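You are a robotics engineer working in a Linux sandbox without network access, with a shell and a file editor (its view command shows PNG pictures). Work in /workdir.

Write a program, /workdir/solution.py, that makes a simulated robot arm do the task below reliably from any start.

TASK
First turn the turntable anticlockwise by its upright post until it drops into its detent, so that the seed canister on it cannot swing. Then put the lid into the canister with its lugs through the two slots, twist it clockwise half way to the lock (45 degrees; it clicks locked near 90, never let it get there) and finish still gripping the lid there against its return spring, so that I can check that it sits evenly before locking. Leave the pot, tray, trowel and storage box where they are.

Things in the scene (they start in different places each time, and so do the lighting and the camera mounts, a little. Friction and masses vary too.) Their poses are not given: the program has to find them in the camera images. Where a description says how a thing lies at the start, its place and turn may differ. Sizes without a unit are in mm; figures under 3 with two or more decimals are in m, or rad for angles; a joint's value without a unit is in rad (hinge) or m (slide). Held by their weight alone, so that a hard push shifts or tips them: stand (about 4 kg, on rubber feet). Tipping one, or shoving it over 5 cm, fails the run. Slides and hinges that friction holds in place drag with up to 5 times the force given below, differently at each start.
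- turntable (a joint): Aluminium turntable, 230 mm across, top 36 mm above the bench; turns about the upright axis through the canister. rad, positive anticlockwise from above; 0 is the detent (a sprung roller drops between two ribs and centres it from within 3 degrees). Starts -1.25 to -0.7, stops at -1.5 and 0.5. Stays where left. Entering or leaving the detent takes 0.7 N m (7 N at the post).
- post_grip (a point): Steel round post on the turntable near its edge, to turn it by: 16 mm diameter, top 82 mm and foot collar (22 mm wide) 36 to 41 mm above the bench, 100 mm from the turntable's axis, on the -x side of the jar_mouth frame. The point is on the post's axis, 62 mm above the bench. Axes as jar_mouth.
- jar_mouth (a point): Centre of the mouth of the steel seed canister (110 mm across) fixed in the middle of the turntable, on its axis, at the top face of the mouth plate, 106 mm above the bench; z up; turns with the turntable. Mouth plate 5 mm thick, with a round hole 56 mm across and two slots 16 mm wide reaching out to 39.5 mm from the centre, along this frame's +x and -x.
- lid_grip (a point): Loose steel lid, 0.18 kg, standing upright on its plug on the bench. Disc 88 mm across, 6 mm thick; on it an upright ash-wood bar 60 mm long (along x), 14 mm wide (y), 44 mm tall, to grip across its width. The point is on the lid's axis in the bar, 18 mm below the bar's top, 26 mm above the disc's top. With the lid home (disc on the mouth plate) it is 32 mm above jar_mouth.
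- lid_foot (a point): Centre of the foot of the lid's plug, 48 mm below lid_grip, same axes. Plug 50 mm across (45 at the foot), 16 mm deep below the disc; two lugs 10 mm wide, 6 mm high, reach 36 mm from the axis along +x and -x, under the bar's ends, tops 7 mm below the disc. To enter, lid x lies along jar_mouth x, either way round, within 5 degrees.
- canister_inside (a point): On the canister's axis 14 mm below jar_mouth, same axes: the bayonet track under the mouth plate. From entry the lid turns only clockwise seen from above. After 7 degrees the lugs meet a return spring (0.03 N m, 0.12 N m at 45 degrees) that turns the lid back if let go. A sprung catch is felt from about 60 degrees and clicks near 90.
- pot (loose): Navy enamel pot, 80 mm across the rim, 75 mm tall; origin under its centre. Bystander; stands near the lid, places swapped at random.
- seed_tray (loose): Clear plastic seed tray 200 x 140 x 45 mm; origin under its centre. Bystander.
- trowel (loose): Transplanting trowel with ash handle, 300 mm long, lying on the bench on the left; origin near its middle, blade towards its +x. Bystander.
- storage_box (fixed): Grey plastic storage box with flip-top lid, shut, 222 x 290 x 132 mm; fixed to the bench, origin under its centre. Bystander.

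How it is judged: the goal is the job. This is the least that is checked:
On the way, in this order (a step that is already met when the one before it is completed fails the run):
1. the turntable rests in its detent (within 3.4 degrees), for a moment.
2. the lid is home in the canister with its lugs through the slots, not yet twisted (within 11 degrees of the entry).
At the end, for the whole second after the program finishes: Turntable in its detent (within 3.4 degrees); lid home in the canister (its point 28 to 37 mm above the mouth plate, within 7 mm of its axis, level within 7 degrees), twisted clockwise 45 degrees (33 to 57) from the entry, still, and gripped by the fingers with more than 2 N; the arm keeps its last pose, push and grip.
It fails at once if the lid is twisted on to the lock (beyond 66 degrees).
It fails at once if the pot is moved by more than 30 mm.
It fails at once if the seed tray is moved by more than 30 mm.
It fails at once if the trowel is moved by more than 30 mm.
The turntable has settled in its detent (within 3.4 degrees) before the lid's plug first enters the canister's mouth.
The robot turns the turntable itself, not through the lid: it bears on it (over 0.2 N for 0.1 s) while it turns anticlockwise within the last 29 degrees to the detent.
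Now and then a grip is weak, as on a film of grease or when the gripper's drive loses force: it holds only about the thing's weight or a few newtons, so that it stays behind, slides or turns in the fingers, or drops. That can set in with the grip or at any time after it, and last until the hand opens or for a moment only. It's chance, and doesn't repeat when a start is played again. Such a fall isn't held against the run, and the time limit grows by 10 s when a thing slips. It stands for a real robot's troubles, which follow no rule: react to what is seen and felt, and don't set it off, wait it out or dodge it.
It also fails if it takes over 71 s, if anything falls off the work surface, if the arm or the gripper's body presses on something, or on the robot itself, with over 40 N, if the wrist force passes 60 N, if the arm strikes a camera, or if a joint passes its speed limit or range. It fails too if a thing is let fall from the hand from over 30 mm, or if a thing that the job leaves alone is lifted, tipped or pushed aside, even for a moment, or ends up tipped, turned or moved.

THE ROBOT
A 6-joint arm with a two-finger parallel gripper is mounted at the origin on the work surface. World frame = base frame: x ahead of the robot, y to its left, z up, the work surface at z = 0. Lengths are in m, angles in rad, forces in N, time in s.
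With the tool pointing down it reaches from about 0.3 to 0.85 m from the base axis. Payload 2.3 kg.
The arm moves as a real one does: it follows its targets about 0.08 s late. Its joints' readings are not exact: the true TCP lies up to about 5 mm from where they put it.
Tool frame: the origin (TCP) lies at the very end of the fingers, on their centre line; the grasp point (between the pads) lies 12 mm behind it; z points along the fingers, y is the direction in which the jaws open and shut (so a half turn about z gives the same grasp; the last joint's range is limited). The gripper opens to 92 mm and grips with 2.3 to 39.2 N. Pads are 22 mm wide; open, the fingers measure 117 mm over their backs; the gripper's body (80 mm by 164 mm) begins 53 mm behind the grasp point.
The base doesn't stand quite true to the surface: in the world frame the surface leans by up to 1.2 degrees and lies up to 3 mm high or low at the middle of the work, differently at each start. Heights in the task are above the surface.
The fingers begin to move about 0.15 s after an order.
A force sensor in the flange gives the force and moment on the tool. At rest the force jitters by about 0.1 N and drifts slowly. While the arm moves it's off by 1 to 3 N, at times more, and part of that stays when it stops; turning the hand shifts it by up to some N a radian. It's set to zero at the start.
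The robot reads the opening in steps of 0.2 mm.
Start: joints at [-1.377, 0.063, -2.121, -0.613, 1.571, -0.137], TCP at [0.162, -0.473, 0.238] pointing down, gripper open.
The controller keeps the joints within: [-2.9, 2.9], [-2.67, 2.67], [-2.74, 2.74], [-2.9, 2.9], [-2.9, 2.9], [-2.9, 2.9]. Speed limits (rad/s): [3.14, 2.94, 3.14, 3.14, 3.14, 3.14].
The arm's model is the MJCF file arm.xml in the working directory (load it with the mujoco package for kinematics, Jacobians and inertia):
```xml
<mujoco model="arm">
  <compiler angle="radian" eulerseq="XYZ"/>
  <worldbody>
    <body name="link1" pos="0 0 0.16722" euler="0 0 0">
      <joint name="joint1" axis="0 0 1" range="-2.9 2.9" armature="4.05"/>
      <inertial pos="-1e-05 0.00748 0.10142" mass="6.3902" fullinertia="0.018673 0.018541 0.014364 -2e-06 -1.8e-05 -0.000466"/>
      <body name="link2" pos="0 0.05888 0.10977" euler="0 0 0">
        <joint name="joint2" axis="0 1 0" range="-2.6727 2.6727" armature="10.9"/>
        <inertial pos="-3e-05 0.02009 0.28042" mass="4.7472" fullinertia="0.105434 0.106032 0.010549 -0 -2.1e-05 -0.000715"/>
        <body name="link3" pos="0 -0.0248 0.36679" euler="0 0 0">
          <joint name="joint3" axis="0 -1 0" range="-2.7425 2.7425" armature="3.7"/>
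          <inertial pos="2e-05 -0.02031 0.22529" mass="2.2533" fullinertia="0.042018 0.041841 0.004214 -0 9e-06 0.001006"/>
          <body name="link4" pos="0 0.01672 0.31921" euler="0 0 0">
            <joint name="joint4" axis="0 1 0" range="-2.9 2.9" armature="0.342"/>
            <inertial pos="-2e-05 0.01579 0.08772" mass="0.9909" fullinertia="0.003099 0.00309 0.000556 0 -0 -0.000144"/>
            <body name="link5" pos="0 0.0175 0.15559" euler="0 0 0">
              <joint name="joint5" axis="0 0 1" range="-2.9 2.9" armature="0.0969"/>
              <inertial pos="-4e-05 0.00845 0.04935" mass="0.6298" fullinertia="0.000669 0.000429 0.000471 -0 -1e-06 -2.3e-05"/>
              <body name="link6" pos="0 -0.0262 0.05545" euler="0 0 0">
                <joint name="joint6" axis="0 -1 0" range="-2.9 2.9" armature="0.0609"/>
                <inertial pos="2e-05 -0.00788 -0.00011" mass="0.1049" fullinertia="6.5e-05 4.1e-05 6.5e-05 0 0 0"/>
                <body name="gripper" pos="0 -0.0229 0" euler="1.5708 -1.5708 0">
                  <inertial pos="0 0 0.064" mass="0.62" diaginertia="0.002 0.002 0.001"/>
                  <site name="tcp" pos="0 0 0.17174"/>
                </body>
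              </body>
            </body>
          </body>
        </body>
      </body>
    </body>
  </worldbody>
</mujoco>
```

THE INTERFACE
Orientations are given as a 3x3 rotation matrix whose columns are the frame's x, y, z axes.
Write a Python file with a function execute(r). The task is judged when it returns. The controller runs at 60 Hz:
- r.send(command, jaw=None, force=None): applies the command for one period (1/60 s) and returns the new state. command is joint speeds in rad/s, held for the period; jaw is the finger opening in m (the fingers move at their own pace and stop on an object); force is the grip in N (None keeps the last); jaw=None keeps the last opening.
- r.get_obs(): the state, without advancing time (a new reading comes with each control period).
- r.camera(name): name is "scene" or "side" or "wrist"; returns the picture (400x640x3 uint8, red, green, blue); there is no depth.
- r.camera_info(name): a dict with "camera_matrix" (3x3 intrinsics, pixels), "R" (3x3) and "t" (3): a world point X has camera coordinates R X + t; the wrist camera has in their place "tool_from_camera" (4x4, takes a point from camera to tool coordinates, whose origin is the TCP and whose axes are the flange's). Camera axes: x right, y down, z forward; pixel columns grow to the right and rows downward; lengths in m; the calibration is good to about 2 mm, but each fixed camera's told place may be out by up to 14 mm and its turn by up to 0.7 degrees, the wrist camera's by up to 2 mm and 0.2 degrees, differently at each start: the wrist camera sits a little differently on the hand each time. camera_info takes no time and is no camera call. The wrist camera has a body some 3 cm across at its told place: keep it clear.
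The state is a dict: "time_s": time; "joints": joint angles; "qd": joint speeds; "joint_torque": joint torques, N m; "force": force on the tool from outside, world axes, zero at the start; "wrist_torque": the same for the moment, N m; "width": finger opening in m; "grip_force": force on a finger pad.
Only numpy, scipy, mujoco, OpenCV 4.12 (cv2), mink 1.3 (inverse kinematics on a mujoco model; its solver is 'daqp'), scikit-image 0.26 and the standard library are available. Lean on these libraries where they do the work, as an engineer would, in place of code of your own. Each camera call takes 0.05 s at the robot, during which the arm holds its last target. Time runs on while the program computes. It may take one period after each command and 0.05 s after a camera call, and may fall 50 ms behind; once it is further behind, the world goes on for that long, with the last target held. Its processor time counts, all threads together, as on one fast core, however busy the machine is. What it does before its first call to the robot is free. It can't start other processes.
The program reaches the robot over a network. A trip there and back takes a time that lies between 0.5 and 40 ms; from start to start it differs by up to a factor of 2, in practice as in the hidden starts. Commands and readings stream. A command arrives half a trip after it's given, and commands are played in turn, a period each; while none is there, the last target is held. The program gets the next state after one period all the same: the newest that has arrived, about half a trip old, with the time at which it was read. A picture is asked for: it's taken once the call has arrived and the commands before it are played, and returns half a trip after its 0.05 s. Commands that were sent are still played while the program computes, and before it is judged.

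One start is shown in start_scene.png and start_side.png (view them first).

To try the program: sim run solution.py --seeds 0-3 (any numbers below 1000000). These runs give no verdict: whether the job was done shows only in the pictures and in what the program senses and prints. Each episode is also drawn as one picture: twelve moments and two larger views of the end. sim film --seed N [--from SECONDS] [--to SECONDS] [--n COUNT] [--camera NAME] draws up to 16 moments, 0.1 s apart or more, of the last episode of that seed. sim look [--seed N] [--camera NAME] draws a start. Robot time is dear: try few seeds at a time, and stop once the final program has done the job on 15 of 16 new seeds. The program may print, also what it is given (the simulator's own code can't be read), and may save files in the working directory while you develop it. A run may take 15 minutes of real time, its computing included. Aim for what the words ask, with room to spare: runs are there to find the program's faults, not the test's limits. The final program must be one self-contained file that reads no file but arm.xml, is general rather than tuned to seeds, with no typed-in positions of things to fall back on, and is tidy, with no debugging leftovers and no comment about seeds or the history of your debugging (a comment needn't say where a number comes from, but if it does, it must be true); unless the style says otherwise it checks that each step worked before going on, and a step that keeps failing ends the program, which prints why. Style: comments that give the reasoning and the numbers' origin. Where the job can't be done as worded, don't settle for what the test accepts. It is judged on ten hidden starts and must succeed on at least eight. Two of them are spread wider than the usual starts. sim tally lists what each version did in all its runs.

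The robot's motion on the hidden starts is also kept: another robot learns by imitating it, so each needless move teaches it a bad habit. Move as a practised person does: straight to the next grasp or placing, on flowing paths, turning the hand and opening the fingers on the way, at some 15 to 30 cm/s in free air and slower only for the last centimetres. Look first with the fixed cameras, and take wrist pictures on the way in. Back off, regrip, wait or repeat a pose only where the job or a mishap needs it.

View /workdir/start_scene.png

View /workdir/start_side.png

```bash
cd /workdir; ls -la; sim --help; sim run --help; sim look --help; sim film --help; nproc; cat arm.xml | head -5
```

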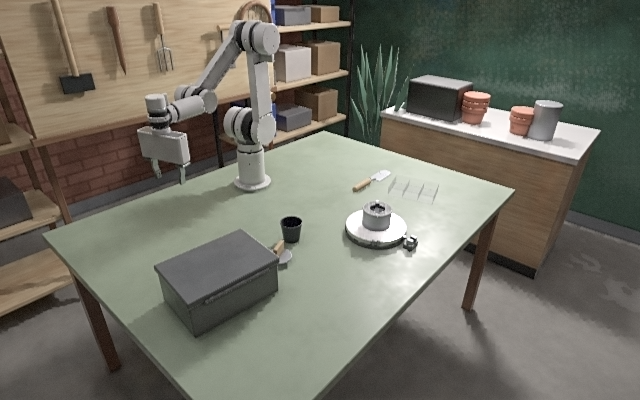

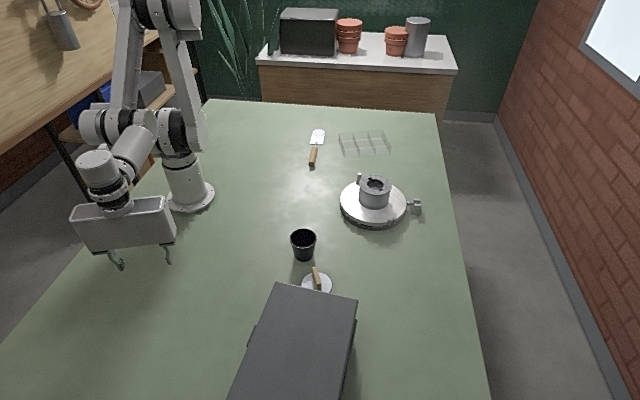

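```text
total 716
drwxr-xr-x  3 agent agent   4096 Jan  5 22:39 .
drwxr-xr-x 23 root  root    4096 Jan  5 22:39 ..
-rw-r--r--  1 agent agent   2093 Jan  1  1970 arm.xml
drwxr-xr-x  2 agent agent   4096 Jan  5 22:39 pics
-rw-r--r--  1 agent agent 356106 Jan  1  1970 start_scene.png
-rw-r--r--  1 agent agent 356546 Jan  1  1970 start_side.png
usage: sim [-h] {run,look,film,tally} ...

positional arguments:
  {run,look,film,tally}

options:
  -h, --help            show this help message and exit
usage: sim run [-h] [--seeds SEEDS] [--film] program

positional arguments:
  program

options:
  -h, --help     show this help message and exit
  --seeds SEEDS
  --film
usage: sim look [-h] [--seed SEED] [--camera CAMERA]

options:
  -h, --help       show this help message and exit
  --seed SEED
  --camera CAMERA
usage: sim film [-h] [--seed SEED] [--from START] [--to STOP] [--n N]
                [--camera CAMERA]

options:
  -h, --help       show this help message and exit
  --seed SEED
  --from START
  --to STOP
  --n N
  --camera CAMERA
4
<mujoco model="arm">
  <compiler angle="radian" eulerseq="XYZ"/>
  <worldbody>
    <body name="link1" pos="0 0 0.16722" euler="0 0 0">
      <joint name="joint1" axis="0 0 1" range="-2.9 2.9" armature="4.05"/>
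```

```bash
cd /workdir; for s in 1 2 3; do sim look --seed $s; done; sim look --seed 1 --camera wrist; ls -la pics; sim tally
```

```text
picture: /workdir/pics/look_1.png
picture: /workdir/pics/look_2.png
picture: /workdir/pics/look_3.png
picture: /workdir/pics/look_4.png
total 1320
drwxr-xr-x 2 agent agent   4096 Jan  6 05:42 .
drwxr-xr-x 3 agent agent   4096 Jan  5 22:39 ..
-rw-r--r-- 1 agent agent 343814 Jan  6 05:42 look_1.png
-rw-r--r-- 1 agent agent 356449 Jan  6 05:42 look_2.png
-rw-r--r-- 1 agent agent 359431 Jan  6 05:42 look_3.png
-rw-r--r-- 1 agent agent 275301 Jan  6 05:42 look_4.png
no runs yet
```

```bash
cd /workdir; python3 -c "
import cv2,numpy as np
I=[cv2.imread(f'pics/look_{i}.png') for i in (1,2,3,4)]
print([i.shape for i in I])
cv2.imwrite('m.png',np.vstack([np.hstack(I[:2]),np.hstack(I[2:])]))"
```

View /workdir/m.png

```text
[(400, 640, 3), (400, 640, 3), (400, 640, 3), (400, 640, 3)]
```

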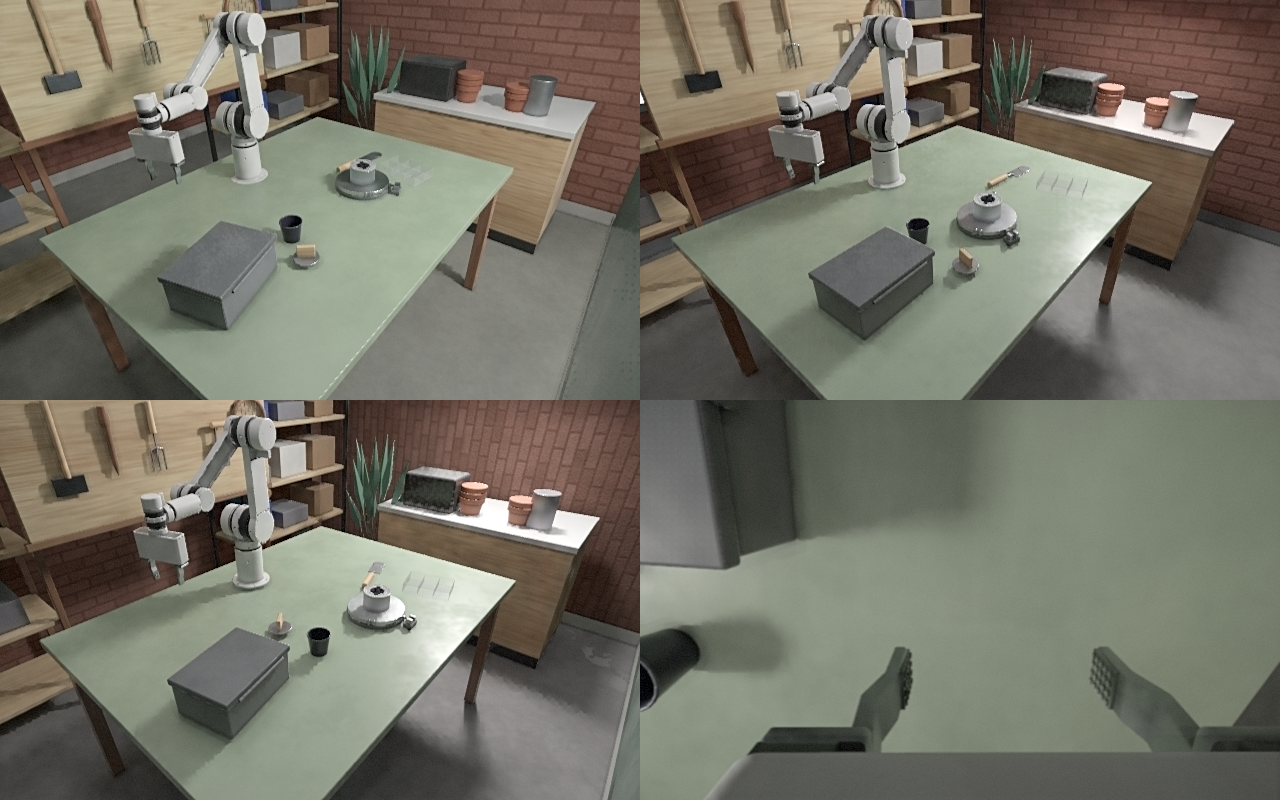

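```bash
cd /workdir; mkdir -p d; cat > grab.py <<'E'
import pickle,time,numpy as np
def execute(r):
    o=r.get_obs()
    D={n:(r.camera(n),r.camera_info(n)) for n in("scene","side","wrist")}
    D['obs']=o
    f=f"d/s_{time.time():.3f}.pkl"
    pickle.dump(D,open(f,'wb'))
    print(f)
E
sim run grab.py --seeds 0-11; ls d; python3 -c "
import pickle,glob,numpy as np
np.set_printoptions(precision=4,suppress=True)
D=pickle.load(open(sorted(glob.glob('d/s_*'))[0],'rb'))
for n in ('scene','side','wrist'): print(D[n][1])
print(D['obs'])"
```

```text
seed 0: ran (1.52 s)
  peaks (forces smoothed over 0.04 s; joint_speed as a share of its limit): {'wrist_N': 0.02, 'joint_speed': 0.0}
  printed:
    d/s_1799214460.870.pkl
seed 1: ran (1.52 s)
  peaks (forces smoothed over 0.04 s; joint_speed as a share of its limit): {'wrist_N': 0.01, 'joint_speed': 0.0}
  printed:
    d/s_1799214460.030.pkl
seed 2: ran (1.54 s)
  peaks (forces smoothed over 0.04 s; joint_speed as a share of its limit): {'wrist_N': 0.02, 'joint_speed': 0.0}
  printed:
    d/s_1799214459.850.pkl
seed 3: ran (1.53 s)
  peaks (forces smoothed over 0.04 s; joint_speed as a share of its limit): {'wrist_N': 0.01, 'joint_speed': 0.0}
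  printed:
    d/s_1799214459.832.pkl
seed 4: ran (1.53 s)
  peaks (forces smoothed over 0.04 s; joint_speed as a share of its limit): {'wrist_N': 0.02, 'joint_speed': 0.0}
  printed:
    d/s_1799214465.767.pkl
seed 5: ran (1.53 s)
  peaks (forces smoothed over 0.04 s; joint_speed as a share of its limit): {'wrist_N': 0.03, 'joint_speed': 0.0}
  printed:
    d/s_1799214465.537.pkl
seed 6: ran (1.53 s)
  peaks (forces smoothed over 0.04 s; joint_speed as a share of its limit): {'wrist_N': 0.01, 'joint_speed': 0.0}
  printed:
    d/s_1799214465.563.pkl
seed 7: ran (1.52 s)
  peaks (forces smoothed over 0.04 s; joint_speed as a share of its limit): {'wrist_N': 0.03, 'joint_speed': 0.0}
  printed:
    d/s_1799214466.764.pkl
seed 8: ran (1.52 s)
  peaks (forces smoothed over 0.04 s; joint_speed as a share of its limit): {'wrist_N': 0.02, 'joint_speed': 0.0}
  printed:
    d/s_1799214471.299.pkl
seed 9: ran (1.53 s)
  peaks (forces smoothed over 0.04 s; joint_speed as a share of its limit): {'wrist_N': 0.02, 'joint_speed': 0.0}
  printed:
    d/s_1799214471.707.pkl
seed 10: ran (1.52 s)
  peaks (forces smoothed over 0.04 s; joint_speed as a share of its limit): {'wrist_N': 0.01, 'joint_speed': 0.0}
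  printed:
    d/s_1799214471.316.pkl
seed 11: ran (1.55 s)
  peaks (forces smoothed over 0.04 s; joint_speed as a share of its limit): {'wrist_N': 0.02, 'joint_speed': 0.0}
  printed:
    d/s_1799214472.669.pkl
12 run
s_1799214459.832.pkl
s_1799214459.850.pkl
s_1799214460.030.pkl
s_1799214460.870.pkl
s_1799214465.537.pkl
s_1799214465.563.pkl
s_1799214465.767.pkl
s_1799214466.764.pkl
s_1799214471.299.pkl
s_1799214471.316.pkl
s_1799214471.707.pkl
s_1799214472.669.pkl
{'camera_matrix': array([[390.7896,   0.    , 325.5713],
       [  0.    , 390.7896, 199.8494],
       [  0.    ,   0.    ,   1.    ]]), 'R': array([[ 0.7674,  0.641 ,  0.0155],
       [ 0.3385, -0.3845, -0.8588],
       [-0.5445,  0.6643, -0.512 ]]), 't': array([-0.3439, -0.1048,  1.8139])}
{'camera_matrix': array([[351.5727,   0.    , 315.2563],
       [  0.    , 351.5727, 196.3533],
       [  0.    ,   0.    ,   1.    ]]), 'R': array([[ 0.9879,  0.1523,  0.0308],
       [ 0.1252, -0.6632, -0.7379],
       [-0.0919,  0.7328, -0.6742]]), 't': array([-0.4802, -0.0246,  1.2786])}
{'camera_matrix': array([[327.136 ,   0.    , 315.9751],
       [  0.    , 327.136 , 198.3548],
       [  0.    ,   0.    ,   1.    ]]), 'tool_from_camera': array([[-0.0014, -0.952 , -0.3059,  0.0843],
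       [ 1.    , -0.001 , -0.0012, -0.025 ],
       [ 0.0008, -0.306 ,  0.952 , -0.1515],
       [ 0.    ,  0.    ,  0.    ,  1.    ]])}
{'time_s': 0.0, 'joints': array([-1.377 ,  0.0639, -2.1215, -0.6126,  1.5708, -0.137 ]), 'qd': array([-0.0013,  0.0017,  0.0001,  0.0029, -0.0004, -0.0017]), 'joint_torque': array([ -0.3318, -15.6582,  13.6569,  -3.6874,  -0.004 ,  -0.0051]), 'force': array([0., 0., 0.]), 'wrist_torque': array([-0.0071,  0.0011,  0.0054]), 'grip_force': 0.0, 'width': 0.091715}
```

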